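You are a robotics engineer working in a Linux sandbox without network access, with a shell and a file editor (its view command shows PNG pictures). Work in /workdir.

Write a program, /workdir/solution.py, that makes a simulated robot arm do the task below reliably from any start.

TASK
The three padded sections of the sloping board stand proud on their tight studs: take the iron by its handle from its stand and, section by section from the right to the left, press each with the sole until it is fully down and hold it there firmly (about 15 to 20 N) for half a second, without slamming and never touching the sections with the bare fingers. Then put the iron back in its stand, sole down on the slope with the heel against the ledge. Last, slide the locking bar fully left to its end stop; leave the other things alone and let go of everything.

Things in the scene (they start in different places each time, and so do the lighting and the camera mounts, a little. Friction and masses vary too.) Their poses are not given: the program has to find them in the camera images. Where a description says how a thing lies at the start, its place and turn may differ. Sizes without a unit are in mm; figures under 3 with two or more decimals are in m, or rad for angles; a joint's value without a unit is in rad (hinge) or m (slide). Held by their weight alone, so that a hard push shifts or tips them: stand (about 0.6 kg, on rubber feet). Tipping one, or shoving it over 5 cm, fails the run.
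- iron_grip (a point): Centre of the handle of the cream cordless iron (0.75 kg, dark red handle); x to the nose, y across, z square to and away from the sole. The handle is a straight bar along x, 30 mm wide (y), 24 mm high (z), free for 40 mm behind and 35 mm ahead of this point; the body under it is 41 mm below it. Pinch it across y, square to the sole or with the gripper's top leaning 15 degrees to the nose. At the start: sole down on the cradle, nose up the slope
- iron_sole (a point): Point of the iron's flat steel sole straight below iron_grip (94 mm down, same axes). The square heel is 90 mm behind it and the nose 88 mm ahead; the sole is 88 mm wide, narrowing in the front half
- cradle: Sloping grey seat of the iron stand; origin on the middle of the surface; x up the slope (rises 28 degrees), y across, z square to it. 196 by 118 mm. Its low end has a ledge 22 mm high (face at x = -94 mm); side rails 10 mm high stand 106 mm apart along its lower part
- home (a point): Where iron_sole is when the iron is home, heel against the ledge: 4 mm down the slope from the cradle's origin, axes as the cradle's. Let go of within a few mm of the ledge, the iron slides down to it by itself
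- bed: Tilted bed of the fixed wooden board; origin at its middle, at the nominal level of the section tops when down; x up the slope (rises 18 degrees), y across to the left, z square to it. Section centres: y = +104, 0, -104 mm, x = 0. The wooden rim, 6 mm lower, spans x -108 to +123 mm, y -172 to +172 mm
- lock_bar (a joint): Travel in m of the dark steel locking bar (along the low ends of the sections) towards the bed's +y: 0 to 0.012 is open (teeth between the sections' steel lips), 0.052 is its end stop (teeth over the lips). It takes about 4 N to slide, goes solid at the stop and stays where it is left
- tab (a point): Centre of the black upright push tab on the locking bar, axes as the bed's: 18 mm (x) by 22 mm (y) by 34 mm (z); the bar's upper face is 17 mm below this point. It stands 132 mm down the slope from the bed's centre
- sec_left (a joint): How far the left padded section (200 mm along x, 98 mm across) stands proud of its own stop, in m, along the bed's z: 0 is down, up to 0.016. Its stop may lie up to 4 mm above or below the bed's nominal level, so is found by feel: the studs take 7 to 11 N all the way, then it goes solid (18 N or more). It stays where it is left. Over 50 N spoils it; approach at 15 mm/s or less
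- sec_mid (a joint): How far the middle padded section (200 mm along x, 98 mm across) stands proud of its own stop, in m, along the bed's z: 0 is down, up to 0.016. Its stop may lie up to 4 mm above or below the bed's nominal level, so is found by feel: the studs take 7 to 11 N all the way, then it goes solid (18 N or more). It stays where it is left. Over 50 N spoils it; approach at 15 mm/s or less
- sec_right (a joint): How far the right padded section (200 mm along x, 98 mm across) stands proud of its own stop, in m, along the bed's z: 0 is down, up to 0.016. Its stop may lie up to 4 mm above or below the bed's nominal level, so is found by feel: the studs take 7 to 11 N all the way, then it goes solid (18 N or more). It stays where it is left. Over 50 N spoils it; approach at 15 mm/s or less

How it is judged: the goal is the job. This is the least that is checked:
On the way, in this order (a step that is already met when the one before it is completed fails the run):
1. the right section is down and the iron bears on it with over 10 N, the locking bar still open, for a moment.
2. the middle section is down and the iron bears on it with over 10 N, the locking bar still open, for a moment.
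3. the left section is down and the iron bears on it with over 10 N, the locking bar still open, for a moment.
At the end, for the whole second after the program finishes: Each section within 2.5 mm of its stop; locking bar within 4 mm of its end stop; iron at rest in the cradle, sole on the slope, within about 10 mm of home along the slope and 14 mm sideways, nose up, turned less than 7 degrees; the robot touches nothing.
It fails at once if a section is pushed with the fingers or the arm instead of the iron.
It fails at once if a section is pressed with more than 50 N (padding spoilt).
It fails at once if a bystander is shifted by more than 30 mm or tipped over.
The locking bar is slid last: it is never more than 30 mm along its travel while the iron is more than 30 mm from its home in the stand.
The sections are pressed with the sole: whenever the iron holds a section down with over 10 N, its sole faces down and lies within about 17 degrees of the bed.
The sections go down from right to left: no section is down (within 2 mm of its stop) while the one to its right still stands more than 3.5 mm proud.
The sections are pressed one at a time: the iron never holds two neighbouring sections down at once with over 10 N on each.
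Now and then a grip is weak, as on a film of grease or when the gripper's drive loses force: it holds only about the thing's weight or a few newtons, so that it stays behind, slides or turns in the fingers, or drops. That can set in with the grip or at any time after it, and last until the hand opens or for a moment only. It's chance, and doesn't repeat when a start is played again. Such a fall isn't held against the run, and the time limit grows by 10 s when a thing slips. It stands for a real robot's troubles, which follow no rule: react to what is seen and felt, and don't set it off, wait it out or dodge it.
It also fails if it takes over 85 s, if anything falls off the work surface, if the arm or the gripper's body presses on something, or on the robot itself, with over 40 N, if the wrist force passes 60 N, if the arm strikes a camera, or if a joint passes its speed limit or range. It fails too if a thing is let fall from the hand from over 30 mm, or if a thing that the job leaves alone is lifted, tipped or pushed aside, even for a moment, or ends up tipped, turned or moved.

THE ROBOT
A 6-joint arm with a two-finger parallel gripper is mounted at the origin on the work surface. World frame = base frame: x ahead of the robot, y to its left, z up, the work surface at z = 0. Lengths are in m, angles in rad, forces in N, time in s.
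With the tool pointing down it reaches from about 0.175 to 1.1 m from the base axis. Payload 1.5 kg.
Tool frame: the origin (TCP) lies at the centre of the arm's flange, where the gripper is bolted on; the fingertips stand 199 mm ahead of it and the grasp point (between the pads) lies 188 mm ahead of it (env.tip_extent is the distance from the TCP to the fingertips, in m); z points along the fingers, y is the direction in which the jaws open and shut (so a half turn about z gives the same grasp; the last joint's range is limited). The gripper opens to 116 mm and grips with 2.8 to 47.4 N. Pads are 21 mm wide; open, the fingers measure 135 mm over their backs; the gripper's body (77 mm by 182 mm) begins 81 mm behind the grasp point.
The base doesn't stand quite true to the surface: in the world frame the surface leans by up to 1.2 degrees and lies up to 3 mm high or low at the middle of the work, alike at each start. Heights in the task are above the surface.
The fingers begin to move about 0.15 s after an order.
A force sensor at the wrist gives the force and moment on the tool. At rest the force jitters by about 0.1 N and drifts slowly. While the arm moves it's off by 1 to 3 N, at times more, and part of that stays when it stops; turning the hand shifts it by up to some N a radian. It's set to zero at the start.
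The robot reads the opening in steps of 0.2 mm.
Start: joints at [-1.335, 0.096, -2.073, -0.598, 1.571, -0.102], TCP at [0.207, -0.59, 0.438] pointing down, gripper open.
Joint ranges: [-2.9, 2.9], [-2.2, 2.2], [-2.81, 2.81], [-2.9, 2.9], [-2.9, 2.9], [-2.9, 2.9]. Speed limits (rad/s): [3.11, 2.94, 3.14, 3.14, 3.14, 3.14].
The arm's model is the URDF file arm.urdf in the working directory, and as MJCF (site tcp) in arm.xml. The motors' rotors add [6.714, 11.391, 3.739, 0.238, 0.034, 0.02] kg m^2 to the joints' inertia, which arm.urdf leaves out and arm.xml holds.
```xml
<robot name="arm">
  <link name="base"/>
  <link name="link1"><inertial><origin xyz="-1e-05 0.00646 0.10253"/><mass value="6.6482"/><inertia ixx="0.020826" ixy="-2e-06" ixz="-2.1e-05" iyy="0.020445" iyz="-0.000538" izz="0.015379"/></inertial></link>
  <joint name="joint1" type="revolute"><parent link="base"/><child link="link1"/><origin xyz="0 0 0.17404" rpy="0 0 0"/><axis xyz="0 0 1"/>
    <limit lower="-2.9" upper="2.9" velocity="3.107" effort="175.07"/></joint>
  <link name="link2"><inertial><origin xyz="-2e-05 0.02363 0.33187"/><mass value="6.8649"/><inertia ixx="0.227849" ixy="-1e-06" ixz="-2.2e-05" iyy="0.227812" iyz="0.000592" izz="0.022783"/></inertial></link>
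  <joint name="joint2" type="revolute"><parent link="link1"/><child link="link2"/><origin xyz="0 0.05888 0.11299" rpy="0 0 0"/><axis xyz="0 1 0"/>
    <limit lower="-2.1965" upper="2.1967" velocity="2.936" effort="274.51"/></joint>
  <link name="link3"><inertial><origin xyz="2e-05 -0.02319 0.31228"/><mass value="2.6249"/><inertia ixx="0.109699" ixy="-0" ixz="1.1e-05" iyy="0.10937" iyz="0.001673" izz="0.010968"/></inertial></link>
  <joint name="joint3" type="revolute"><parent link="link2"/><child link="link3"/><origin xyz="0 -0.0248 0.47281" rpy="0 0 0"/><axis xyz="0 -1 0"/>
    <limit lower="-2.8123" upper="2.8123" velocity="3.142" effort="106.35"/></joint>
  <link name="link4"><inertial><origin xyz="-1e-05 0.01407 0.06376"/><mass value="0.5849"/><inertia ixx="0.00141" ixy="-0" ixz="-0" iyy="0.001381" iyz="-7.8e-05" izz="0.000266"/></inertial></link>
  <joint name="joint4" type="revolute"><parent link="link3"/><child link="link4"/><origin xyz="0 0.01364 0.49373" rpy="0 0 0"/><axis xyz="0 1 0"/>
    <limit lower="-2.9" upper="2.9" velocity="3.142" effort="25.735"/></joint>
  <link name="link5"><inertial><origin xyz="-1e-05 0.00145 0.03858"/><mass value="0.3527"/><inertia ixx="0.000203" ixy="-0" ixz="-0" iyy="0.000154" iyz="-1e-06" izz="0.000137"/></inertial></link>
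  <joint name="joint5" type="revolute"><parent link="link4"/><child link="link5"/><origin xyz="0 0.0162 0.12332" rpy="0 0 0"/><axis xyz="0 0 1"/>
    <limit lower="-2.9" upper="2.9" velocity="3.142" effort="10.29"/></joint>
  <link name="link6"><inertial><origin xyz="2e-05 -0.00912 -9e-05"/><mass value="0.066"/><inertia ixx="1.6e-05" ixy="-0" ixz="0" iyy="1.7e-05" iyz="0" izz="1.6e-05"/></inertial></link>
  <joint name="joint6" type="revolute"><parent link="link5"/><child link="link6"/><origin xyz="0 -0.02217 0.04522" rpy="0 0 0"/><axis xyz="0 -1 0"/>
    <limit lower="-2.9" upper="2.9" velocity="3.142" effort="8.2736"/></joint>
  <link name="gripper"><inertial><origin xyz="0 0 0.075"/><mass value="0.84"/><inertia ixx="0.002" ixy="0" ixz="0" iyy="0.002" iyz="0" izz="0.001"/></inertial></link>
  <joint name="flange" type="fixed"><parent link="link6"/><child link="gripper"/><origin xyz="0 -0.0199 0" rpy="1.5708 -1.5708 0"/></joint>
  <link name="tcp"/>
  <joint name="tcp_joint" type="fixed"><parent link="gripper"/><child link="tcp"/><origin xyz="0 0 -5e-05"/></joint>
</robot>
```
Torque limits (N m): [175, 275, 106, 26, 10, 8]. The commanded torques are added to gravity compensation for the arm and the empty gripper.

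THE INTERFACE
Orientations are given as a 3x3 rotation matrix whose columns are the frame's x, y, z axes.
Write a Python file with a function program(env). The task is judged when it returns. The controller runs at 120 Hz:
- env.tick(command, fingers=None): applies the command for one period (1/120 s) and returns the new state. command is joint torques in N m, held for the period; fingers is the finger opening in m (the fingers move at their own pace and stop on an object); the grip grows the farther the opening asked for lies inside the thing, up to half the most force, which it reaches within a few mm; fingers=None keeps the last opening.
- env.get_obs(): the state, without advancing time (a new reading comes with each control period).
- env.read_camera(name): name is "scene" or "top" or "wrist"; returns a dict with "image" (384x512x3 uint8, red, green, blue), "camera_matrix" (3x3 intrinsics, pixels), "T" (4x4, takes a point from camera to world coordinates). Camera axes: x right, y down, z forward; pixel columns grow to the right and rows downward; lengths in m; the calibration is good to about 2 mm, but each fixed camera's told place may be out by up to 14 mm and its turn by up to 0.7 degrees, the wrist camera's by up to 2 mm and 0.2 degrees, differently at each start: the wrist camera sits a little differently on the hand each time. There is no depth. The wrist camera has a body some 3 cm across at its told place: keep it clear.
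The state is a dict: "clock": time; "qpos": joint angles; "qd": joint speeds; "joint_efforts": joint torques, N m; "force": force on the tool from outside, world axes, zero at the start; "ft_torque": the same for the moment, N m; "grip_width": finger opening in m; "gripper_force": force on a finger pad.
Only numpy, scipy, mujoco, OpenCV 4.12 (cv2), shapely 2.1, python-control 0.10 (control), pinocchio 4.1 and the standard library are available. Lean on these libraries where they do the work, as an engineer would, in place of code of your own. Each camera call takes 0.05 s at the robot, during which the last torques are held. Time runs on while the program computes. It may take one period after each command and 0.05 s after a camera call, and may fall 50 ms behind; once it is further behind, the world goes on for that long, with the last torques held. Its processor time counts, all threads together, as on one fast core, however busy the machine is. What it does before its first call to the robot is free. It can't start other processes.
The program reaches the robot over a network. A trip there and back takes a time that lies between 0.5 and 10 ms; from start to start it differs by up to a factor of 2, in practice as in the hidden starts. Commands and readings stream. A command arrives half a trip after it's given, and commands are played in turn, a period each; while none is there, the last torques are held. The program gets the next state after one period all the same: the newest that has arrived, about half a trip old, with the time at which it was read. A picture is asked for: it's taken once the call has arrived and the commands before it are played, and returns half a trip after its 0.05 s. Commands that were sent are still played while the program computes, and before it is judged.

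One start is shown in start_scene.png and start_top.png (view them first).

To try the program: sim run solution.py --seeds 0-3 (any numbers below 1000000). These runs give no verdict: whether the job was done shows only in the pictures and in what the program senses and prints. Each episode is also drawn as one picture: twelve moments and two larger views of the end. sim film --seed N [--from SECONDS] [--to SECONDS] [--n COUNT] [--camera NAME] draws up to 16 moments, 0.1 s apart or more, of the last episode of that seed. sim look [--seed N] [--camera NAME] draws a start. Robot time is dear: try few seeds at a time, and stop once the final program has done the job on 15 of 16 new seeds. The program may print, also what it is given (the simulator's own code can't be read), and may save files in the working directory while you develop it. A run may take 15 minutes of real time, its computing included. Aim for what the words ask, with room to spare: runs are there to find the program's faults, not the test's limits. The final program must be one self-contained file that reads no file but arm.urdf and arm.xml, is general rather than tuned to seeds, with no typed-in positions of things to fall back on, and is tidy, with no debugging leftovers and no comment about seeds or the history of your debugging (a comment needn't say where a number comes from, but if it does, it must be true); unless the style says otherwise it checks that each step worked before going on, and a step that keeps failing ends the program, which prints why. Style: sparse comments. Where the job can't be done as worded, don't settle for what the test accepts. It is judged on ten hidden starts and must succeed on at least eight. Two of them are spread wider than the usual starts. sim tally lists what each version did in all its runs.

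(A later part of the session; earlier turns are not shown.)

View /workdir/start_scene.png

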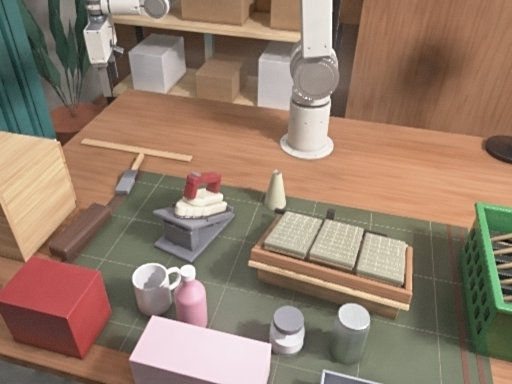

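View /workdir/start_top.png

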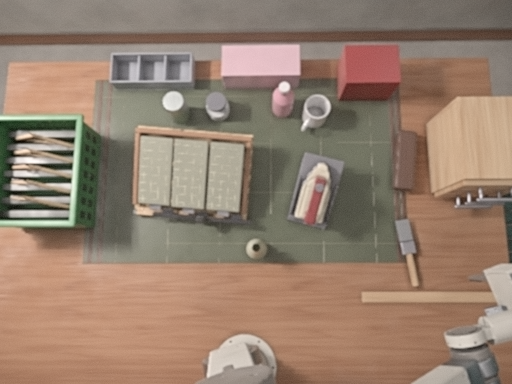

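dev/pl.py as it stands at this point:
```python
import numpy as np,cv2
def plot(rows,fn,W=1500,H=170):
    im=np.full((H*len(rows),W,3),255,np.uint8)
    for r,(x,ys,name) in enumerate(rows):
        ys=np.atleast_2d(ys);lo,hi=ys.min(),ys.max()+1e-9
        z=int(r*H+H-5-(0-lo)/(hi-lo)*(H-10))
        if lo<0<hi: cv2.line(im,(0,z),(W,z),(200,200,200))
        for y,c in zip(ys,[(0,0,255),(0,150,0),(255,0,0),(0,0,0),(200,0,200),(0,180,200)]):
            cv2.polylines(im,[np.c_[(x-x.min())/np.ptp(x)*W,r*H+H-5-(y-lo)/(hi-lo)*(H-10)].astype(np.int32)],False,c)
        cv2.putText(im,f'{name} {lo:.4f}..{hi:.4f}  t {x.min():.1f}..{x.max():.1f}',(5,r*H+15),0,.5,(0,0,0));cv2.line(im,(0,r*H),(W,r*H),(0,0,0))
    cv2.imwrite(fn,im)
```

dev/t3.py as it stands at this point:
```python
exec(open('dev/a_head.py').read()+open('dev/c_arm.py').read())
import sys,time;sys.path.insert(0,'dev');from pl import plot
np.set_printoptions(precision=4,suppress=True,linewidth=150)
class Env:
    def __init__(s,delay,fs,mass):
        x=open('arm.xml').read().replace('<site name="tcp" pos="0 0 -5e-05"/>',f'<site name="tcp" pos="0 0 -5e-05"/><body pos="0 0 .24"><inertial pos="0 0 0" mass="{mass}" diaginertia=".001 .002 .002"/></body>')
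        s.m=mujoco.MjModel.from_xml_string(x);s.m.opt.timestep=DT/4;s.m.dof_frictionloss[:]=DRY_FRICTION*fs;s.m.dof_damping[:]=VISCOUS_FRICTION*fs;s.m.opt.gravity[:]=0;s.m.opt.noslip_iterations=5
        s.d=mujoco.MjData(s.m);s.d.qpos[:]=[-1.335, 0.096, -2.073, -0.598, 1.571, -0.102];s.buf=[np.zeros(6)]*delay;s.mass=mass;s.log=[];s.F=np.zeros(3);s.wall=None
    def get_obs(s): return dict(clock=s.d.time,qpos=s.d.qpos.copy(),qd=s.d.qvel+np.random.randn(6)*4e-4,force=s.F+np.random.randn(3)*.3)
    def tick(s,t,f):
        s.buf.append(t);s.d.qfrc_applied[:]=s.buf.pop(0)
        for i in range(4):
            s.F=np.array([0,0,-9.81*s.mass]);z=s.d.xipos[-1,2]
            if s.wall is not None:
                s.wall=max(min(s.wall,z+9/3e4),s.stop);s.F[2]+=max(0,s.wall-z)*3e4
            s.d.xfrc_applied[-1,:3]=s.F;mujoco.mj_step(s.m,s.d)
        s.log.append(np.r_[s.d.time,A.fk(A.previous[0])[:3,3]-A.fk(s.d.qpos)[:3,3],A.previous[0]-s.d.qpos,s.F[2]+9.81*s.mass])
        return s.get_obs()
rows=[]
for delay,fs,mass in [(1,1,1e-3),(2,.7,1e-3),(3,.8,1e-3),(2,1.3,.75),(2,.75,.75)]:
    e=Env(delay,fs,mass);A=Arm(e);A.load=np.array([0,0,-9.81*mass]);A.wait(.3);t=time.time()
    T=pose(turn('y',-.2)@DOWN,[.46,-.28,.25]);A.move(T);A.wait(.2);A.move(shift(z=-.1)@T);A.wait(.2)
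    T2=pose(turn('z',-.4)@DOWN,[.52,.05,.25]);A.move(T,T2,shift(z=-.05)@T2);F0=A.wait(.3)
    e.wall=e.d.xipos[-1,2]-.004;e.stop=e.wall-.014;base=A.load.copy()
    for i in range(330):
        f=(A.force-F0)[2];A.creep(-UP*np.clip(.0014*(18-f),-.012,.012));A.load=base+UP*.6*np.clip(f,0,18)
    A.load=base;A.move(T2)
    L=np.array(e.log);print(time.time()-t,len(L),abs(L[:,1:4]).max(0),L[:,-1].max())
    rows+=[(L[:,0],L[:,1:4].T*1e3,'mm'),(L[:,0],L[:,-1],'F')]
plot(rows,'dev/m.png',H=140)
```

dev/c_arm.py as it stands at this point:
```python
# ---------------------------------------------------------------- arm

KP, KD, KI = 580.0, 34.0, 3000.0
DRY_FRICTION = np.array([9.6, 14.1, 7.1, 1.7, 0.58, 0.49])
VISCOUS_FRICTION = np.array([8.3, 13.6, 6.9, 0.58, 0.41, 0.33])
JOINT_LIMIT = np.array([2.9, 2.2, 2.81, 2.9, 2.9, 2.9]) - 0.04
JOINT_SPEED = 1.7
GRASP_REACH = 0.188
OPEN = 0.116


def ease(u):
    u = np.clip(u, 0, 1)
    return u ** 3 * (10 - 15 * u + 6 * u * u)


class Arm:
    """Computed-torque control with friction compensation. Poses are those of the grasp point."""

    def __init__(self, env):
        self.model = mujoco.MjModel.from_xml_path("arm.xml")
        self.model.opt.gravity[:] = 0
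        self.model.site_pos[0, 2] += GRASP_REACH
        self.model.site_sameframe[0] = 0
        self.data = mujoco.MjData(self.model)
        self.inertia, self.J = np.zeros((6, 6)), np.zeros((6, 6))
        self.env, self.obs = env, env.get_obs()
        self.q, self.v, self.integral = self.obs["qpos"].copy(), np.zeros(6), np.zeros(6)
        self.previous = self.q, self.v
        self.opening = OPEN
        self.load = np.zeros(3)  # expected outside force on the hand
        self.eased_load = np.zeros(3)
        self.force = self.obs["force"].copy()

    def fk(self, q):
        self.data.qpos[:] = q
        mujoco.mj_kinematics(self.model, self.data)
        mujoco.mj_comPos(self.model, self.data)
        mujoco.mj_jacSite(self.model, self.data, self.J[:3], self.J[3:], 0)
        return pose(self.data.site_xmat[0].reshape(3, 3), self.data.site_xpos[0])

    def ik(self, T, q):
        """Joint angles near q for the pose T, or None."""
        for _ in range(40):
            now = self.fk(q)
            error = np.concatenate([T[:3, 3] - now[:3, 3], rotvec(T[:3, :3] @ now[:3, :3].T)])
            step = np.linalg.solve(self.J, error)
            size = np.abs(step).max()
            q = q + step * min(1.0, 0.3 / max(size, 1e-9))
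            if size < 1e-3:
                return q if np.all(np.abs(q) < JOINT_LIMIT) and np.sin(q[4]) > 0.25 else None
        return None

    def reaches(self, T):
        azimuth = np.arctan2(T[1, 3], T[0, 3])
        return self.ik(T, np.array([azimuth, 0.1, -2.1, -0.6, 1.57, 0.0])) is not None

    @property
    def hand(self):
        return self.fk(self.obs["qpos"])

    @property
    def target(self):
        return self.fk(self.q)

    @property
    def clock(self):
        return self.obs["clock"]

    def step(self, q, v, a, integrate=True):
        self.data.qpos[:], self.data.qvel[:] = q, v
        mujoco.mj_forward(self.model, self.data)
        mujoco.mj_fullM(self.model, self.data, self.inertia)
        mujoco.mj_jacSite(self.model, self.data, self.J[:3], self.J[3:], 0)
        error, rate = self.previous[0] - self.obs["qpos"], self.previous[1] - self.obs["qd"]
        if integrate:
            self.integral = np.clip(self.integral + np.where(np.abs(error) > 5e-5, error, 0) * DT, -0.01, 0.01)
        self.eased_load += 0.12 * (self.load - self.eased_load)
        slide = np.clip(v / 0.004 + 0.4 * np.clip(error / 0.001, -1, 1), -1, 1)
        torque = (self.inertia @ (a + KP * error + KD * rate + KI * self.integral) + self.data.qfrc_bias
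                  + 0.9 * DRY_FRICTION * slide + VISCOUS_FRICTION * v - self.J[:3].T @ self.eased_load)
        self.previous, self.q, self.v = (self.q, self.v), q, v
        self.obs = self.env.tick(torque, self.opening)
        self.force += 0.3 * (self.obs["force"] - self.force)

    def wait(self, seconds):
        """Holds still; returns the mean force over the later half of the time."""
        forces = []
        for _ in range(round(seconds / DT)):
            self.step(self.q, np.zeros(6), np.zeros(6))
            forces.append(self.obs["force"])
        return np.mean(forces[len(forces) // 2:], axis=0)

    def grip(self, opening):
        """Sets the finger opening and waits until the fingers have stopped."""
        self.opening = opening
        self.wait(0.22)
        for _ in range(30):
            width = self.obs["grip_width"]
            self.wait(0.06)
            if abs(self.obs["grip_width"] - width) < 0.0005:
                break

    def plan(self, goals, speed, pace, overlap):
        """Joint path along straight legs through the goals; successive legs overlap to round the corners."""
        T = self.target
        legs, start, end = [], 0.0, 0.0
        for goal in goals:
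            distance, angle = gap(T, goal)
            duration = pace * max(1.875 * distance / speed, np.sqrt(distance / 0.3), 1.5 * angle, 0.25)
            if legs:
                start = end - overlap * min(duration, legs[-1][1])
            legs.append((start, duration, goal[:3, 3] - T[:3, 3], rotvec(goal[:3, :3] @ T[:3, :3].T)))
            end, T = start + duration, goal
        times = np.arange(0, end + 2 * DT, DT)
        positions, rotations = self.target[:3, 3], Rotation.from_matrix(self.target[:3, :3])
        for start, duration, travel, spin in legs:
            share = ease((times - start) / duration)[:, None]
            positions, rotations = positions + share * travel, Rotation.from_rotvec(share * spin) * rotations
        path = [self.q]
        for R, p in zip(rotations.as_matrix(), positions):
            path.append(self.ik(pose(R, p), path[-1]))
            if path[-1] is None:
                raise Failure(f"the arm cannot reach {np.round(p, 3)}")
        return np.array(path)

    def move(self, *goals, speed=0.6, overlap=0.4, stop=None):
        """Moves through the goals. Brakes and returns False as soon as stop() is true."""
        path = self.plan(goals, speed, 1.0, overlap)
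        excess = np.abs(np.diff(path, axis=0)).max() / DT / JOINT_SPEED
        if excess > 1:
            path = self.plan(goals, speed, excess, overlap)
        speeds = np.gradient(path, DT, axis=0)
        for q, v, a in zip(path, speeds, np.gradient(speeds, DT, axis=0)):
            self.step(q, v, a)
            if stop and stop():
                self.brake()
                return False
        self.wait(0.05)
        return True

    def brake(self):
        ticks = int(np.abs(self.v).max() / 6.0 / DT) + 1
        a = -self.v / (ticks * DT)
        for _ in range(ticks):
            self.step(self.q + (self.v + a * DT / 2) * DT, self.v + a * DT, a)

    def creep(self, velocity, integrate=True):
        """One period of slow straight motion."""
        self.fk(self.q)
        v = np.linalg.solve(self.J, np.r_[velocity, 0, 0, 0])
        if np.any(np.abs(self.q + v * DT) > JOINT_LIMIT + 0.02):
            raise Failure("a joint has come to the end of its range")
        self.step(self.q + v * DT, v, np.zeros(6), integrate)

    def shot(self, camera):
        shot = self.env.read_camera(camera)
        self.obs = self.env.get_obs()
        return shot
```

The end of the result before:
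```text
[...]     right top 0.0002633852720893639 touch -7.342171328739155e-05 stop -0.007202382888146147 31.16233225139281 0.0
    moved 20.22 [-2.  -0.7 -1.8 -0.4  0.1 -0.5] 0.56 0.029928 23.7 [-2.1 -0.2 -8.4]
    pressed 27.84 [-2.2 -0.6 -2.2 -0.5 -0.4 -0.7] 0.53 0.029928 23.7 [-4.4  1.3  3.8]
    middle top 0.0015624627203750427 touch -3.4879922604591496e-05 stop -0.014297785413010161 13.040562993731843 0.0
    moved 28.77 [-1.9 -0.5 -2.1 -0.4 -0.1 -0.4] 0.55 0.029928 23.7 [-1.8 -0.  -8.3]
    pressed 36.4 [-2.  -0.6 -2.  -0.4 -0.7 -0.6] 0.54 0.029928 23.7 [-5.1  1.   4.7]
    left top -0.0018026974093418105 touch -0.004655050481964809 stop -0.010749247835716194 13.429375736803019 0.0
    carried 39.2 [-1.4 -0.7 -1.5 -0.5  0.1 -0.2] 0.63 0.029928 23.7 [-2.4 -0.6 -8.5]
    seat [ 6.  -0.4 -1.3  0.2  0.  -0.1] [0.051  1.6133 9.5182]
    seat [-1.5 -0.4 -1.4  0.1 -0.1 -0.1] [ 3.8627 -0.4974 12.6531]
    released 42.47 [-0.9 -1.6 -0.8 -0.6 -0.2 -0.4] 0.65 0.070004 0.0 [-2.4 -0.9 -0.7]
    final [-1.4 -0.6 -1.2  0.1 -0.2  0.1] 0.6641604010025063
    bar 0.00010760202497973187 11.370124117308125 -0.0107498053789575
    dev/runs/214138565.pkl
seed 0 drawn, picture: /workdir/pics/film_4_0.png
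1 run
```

```bash
cd /workdir; cat > dev/v.py <<'E'
import sys,pickle,glob,os;sys.path.insert(0,'dev');from pl import plot
exec(open('solution.py').read())
f=sys.argv[1] if sys.argv[1]!='-' else max(glob.glob('dev/runs/*'),key=os.path.getmtime)
if not f.endswith('pkl'): f=f'dev/runs/{f}.pkl'
S,L=pickle.load(open(f,'rb'))
t0,t1=(float(sys.argv[2]),float(sys.argv[3])) if len(sys.argv)>2 else (0,999)
L=L[(L[:,0]>t0)&(L[:,0]<t1)];t=L[:,0]
class E:
    def get_obs(s): return dict(qpos=np.zeros(6),force=np.zeros(3))
A=Arm(E());P=np.array([A.fk(q)[:3,3] for q in L[:,1:7]]);R=np.array([A.fk(q)[:3,3] for q in L[:,28:34]])
plot([(t,L[:,19:22].T,'F'),(t,L[:,22:25].T,'M'),(t,(R-P).T*1e3,'err mm'),(t,P[:,2],'z'),(t,L[:,13:16].T,'tau'),(t,L[:,16:19].T,'tau'),(t,L[:,26],'gripF'),(t,L[:,25],'w')],'dev/m.png')
S=[s for s in S if t0<s['obs']['clock']<t1]
I=[cv2.putText(s['image'][...,::-1].copy(),'%.1f'%s['obs']['clock'],(5,20),0,.7,(0,255,255),2) for s in S]
if I:
  I+=[I[0]*0]*(-len(I)%4);cv2.imwrite('dev/m2.png',np.vstack([np.hstack(I[i:i+4]) for i in range(0,len(I),4)]))
E
python dev/v.py - ; cp dev/m2.png dev/m3.png; python dev/v.py - 11 29
```

View /workdir/dev/m.png

View /workdir/dev/m3.png

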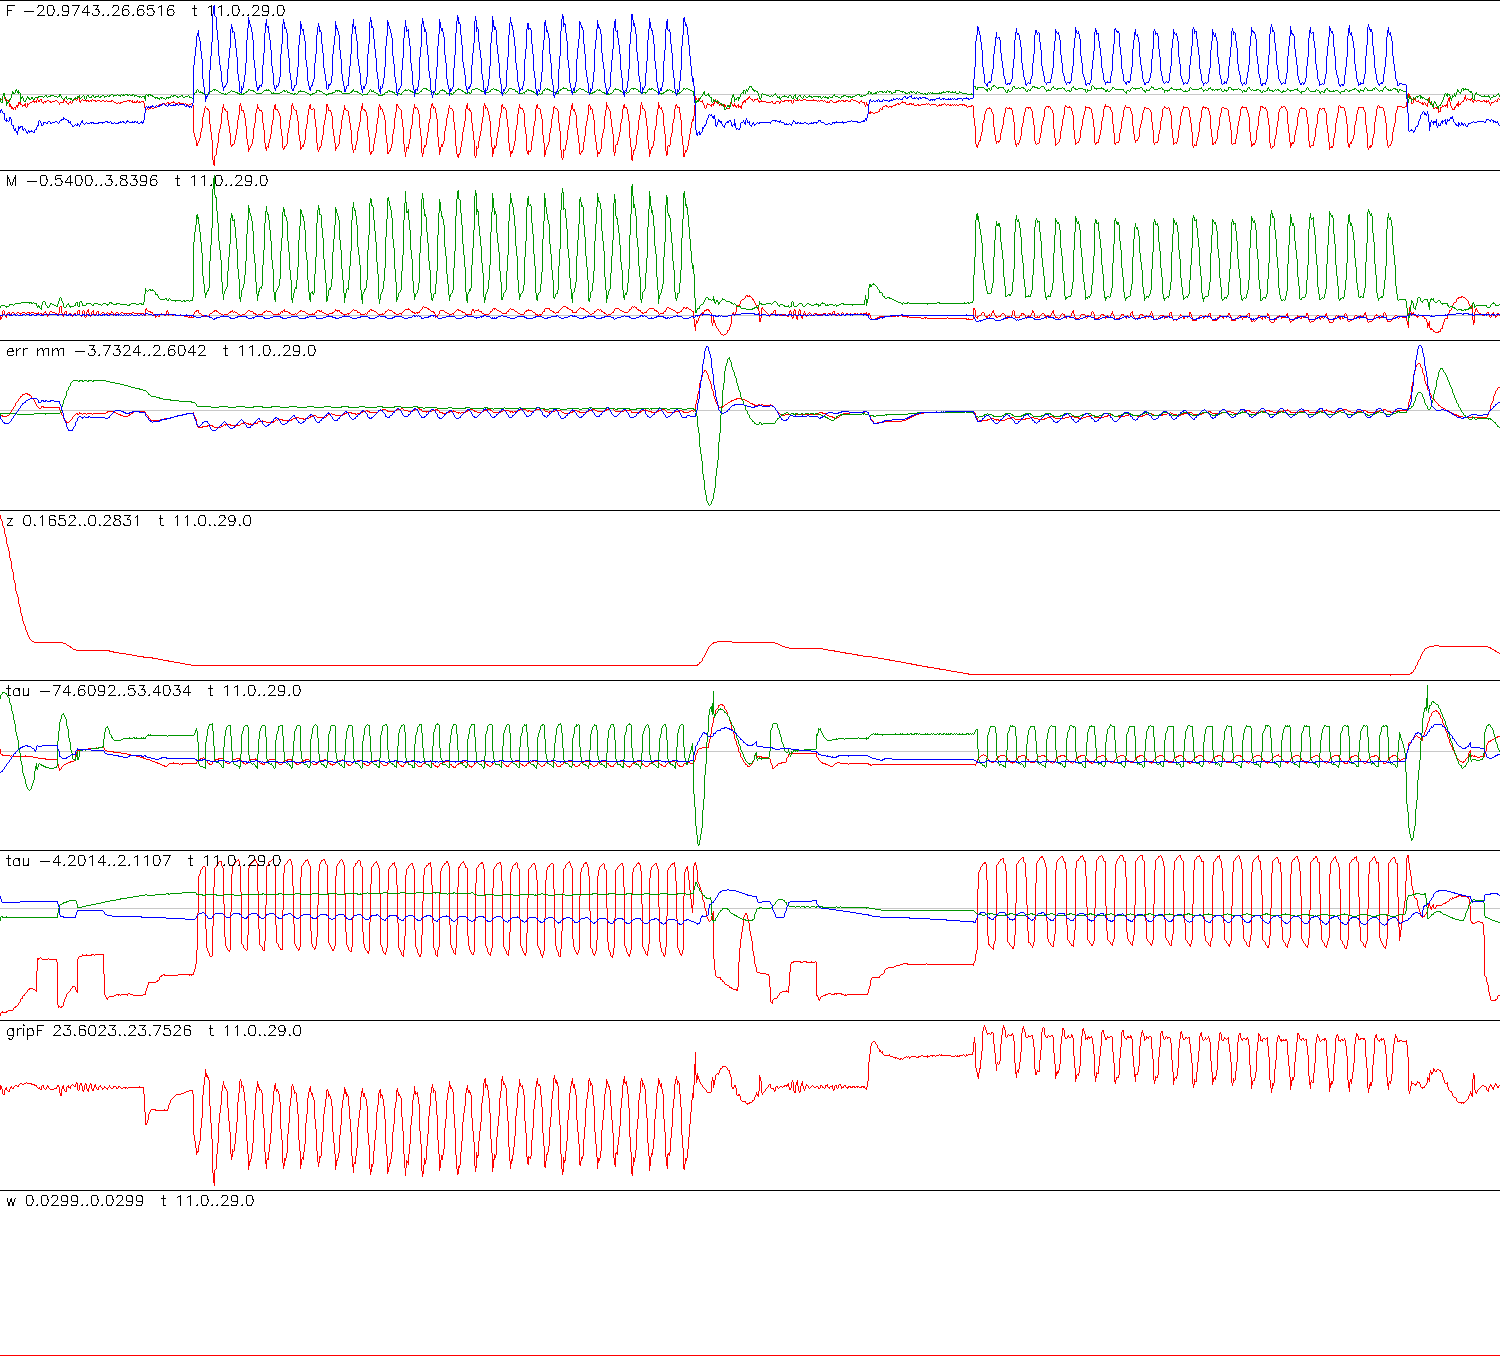

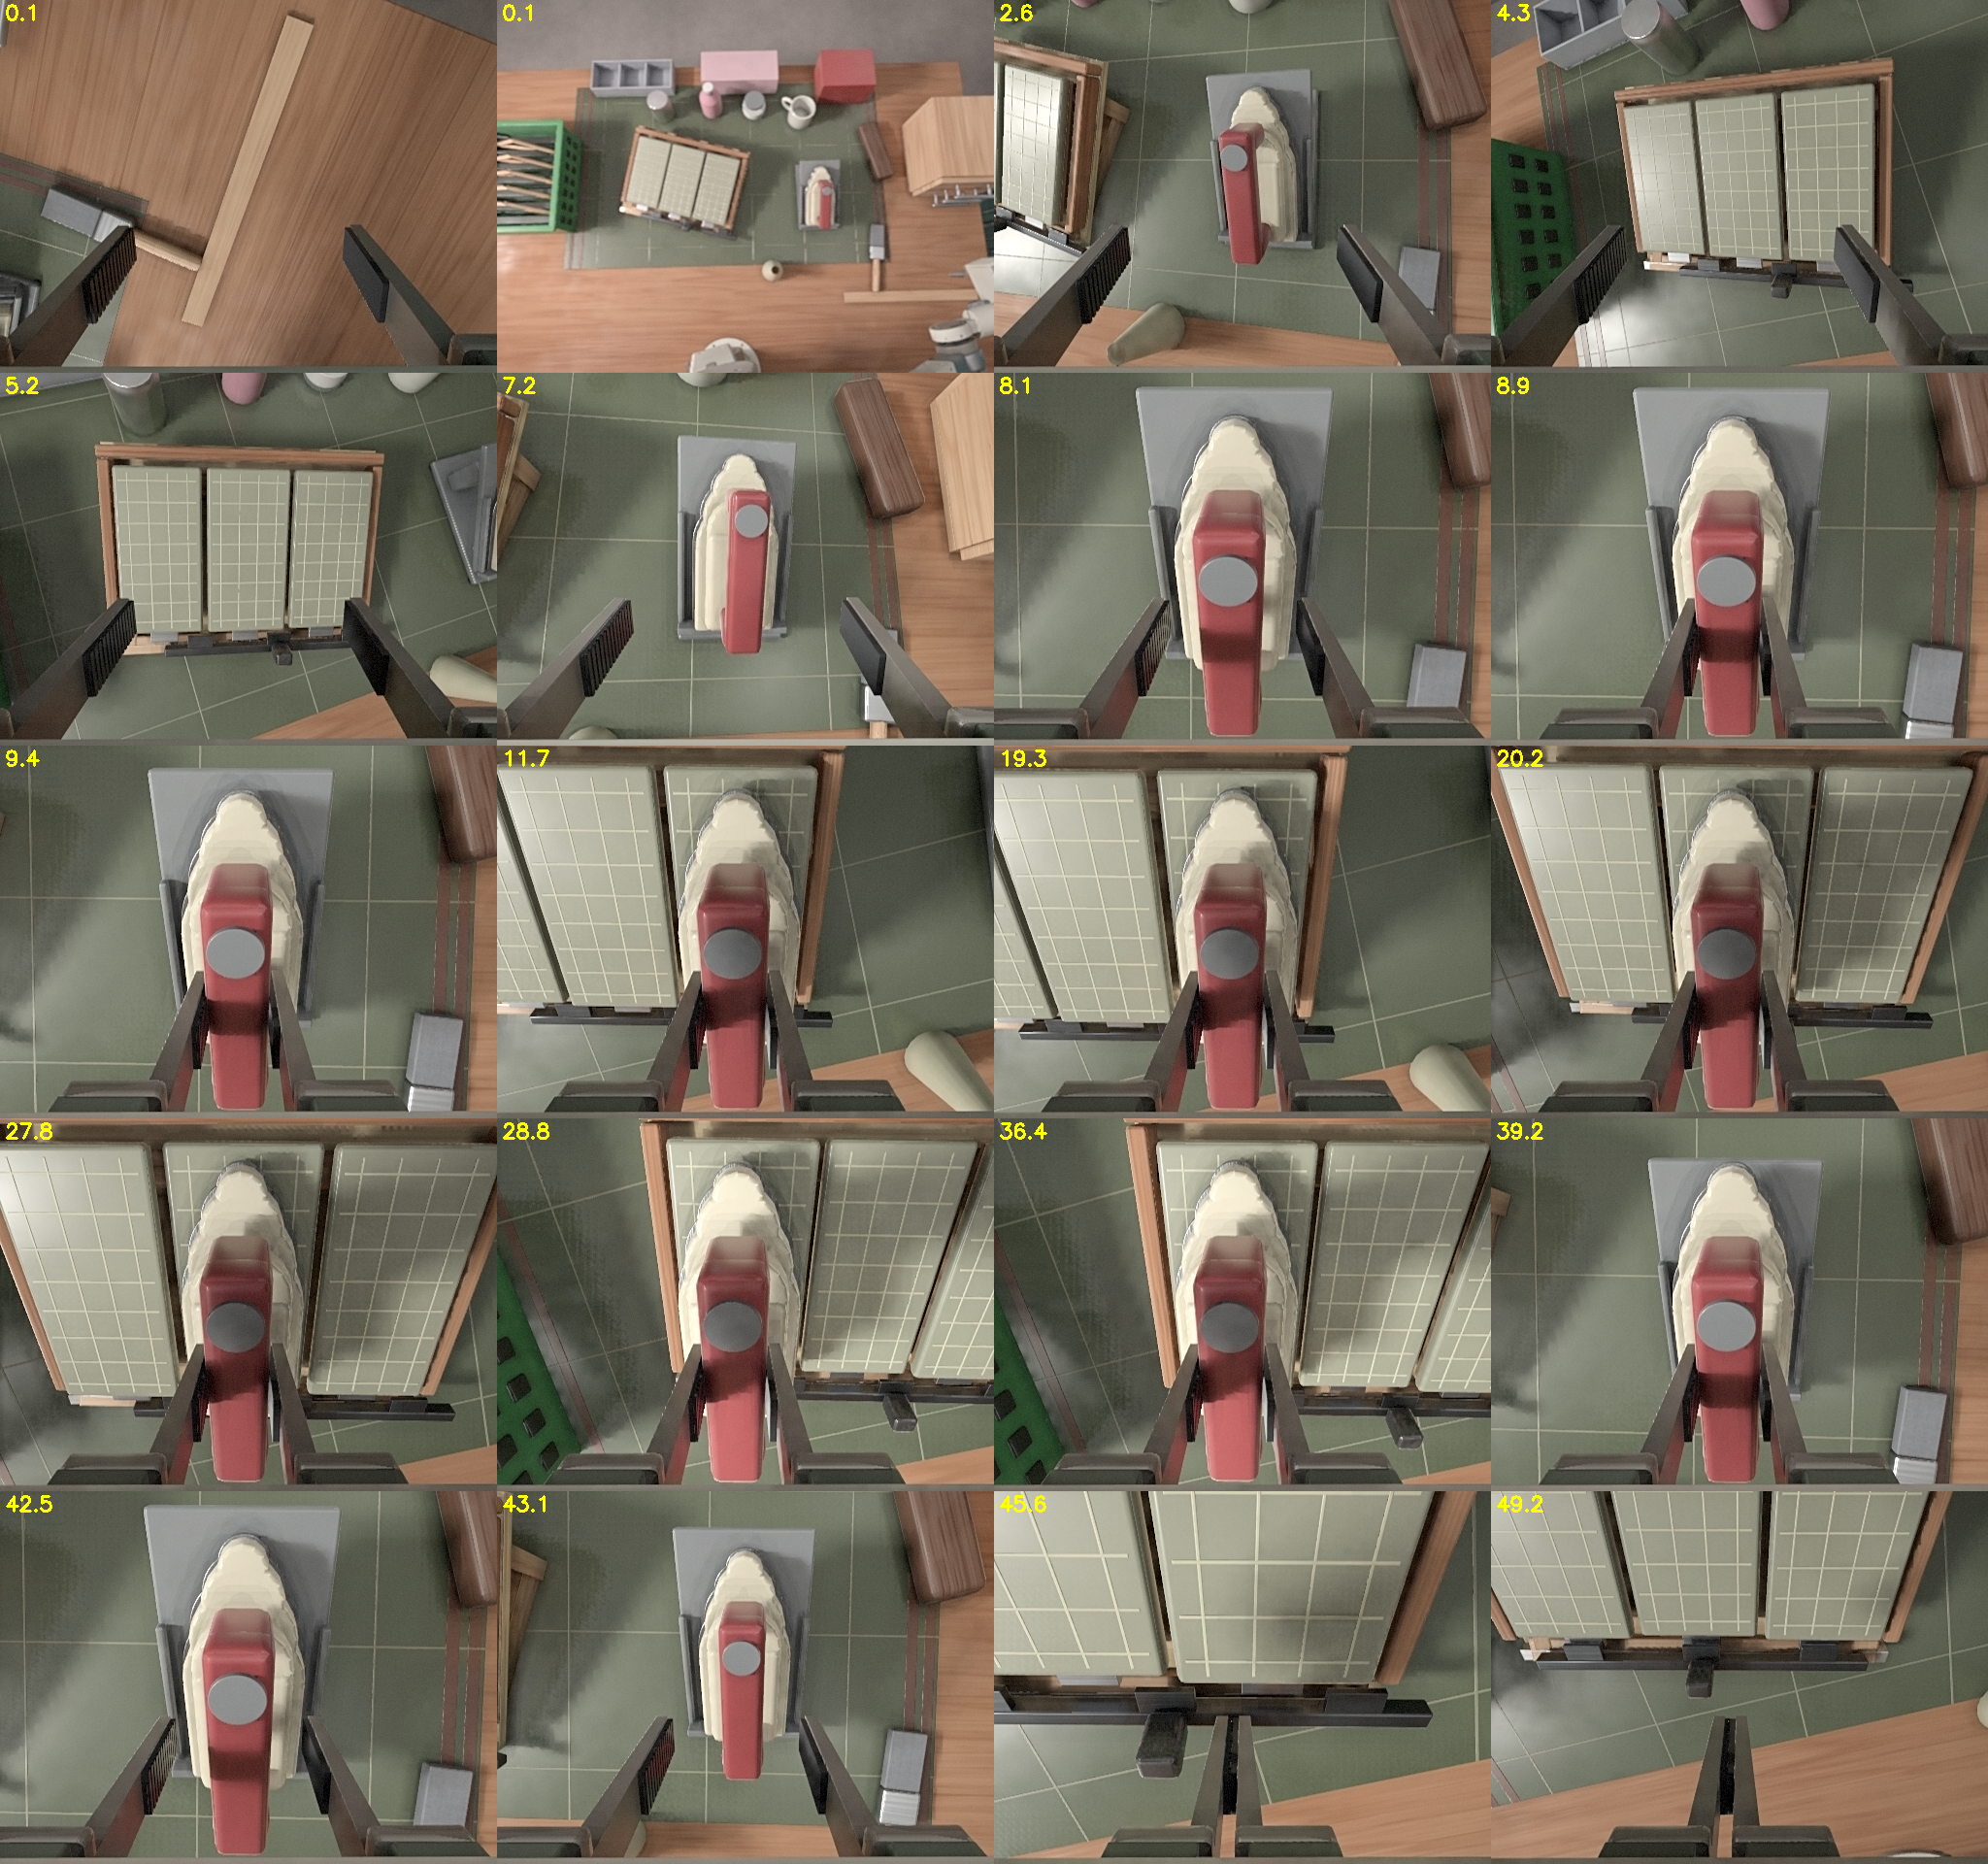

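```bash
cd /workdir; export OMP_NUM_THREADS=1; python - <<'E'
s=open('dev/c_arm.py').read()
a=s.index("    def step(");b=s.index("    def wait(")
s=s[:a]+'''    def step(self, q, v, a, frozen=False):
        """One control period. While frozen, the integral and friction terms keep their last values."""
        self.data.qpos[:], self.data.qvel[:] = q, v
        mujoco.mj_forward(self.model, self.data)
        mujoco.mj_fullM(self.model, self.data, self.inertia)
        mujoco.mj_jacSite(self.model, self.data, self.J[:3], self.J[3:], 0)
        error, rate = self.previous[0] - self.obs["qpos"], self.previous[1] - self.obs["qd"]
        if not frozen:
            self.integral = np.clip(self.integral + np.where(np.abs(error) > 5e-5, error, 0) * DT, -0.01, 0.01)
            self.sliding = np.clip(v / 0.004 + 0.4 * np.clip(error / 0.001, -1, 1), -1, 1)
        weight = self.payload * (self.J[:3] @ a + 9.81 * UP)
        self.effort += 0.15 * (weight + self.push - self.effort)
        torque = (self.inertia @ (a + KP * error + KD * rate + KI * self.integral) + self.data.qfrc_bias
                  + 0.9 * DRY_FRICTION * self.sliding + VISCOUS_FRICTION * v + self.J[:3].T @ self.effort)
        self.previous, self.q, self.v = (self.q, self.v), q, v
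        self.obs = self.env.tick(torque, self.opening)
        self.force += 0.35 * (self.obs["force"] - self.force)

'''+s[b:]
s=s.replace('''        self.load = np.zeros(3)  # expected outside force on the hand
        self.eased_load = np.zeros(3)
''','''        self.payload = 0.0
        self.push, self.effort, self.sliding = np.zeros(3), np.zeros(3), np.zeros(6)
''')
s=s.replace("def creep(self, velocity, integrate=True):","def creep(self, velocity):").replace("np.zeros(6), integrate)","np.zeros(6))")
s=s.replace('''    def shot(''','''    def bear(self, push):
        """One period of standing still and bearing on something with the given force."""
        self.push = push
        self.step(self.q, np.zeros(6), np.zeros(6), frozen=True)

    def shot(''')
open('dev/c_arm.py','w').write(s)
s=open('dev/t3.py').read()
a=s.index("    for i in range(330)");b=s.index("    L=np.array")
s=s[:a]+'''    f=0
    while f<13:
        f=(A.force-F0)[2];A.push=-UP*.6*np.clip(f,0,11);A.creep(-UP*.005)
    u=6.6
    for i in range(200):
        f=(A.force-F0)[2];u+=5*(17.8-f)*DT;A.bear(-UP*u)
    A.push=0*UP;A.wait(.15);A.move(T2)
'''+s[b:]
s=s.replace("A.load=np.array([0,0,-9.81*mass])","A.payload=mass").replace(";base=A.load.copy()","").replace("9/3e4","9/8e4").replace("*3e4","*8e4-(s.wall>z)*150*(z-s.z)*480;pass").replace("s.d.xfrc_applied[-1,:3]=s.F;","s.z=z;s.d.xfrc_applied[-1,:3]=s.F;").replace("s.wall-.014","s.wall-.008").replace("e.wall-.014","e.wall-.006")
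open('dev/t3.py','w').write(s)
E
python dev/t3.py
```

View /workdir/dev/m.png

```text
0.18544769287109375 1210 [0.0016 0.0008 0.0014] 18.06868179360066
0.19634032249450684 1204 [0.0028 0.0018 0.0015] 21.68618035851666
0.17946505546569824 1201 [0.0037 0.001  0.0024] 23.838940906672377
0.18372392654418945 1203 [0.003  0.0032 0.002 ] 18.722645223617775
0.18154335021972656 1202 [0.003  0.0012 0.0018] 18.627775035112037
```

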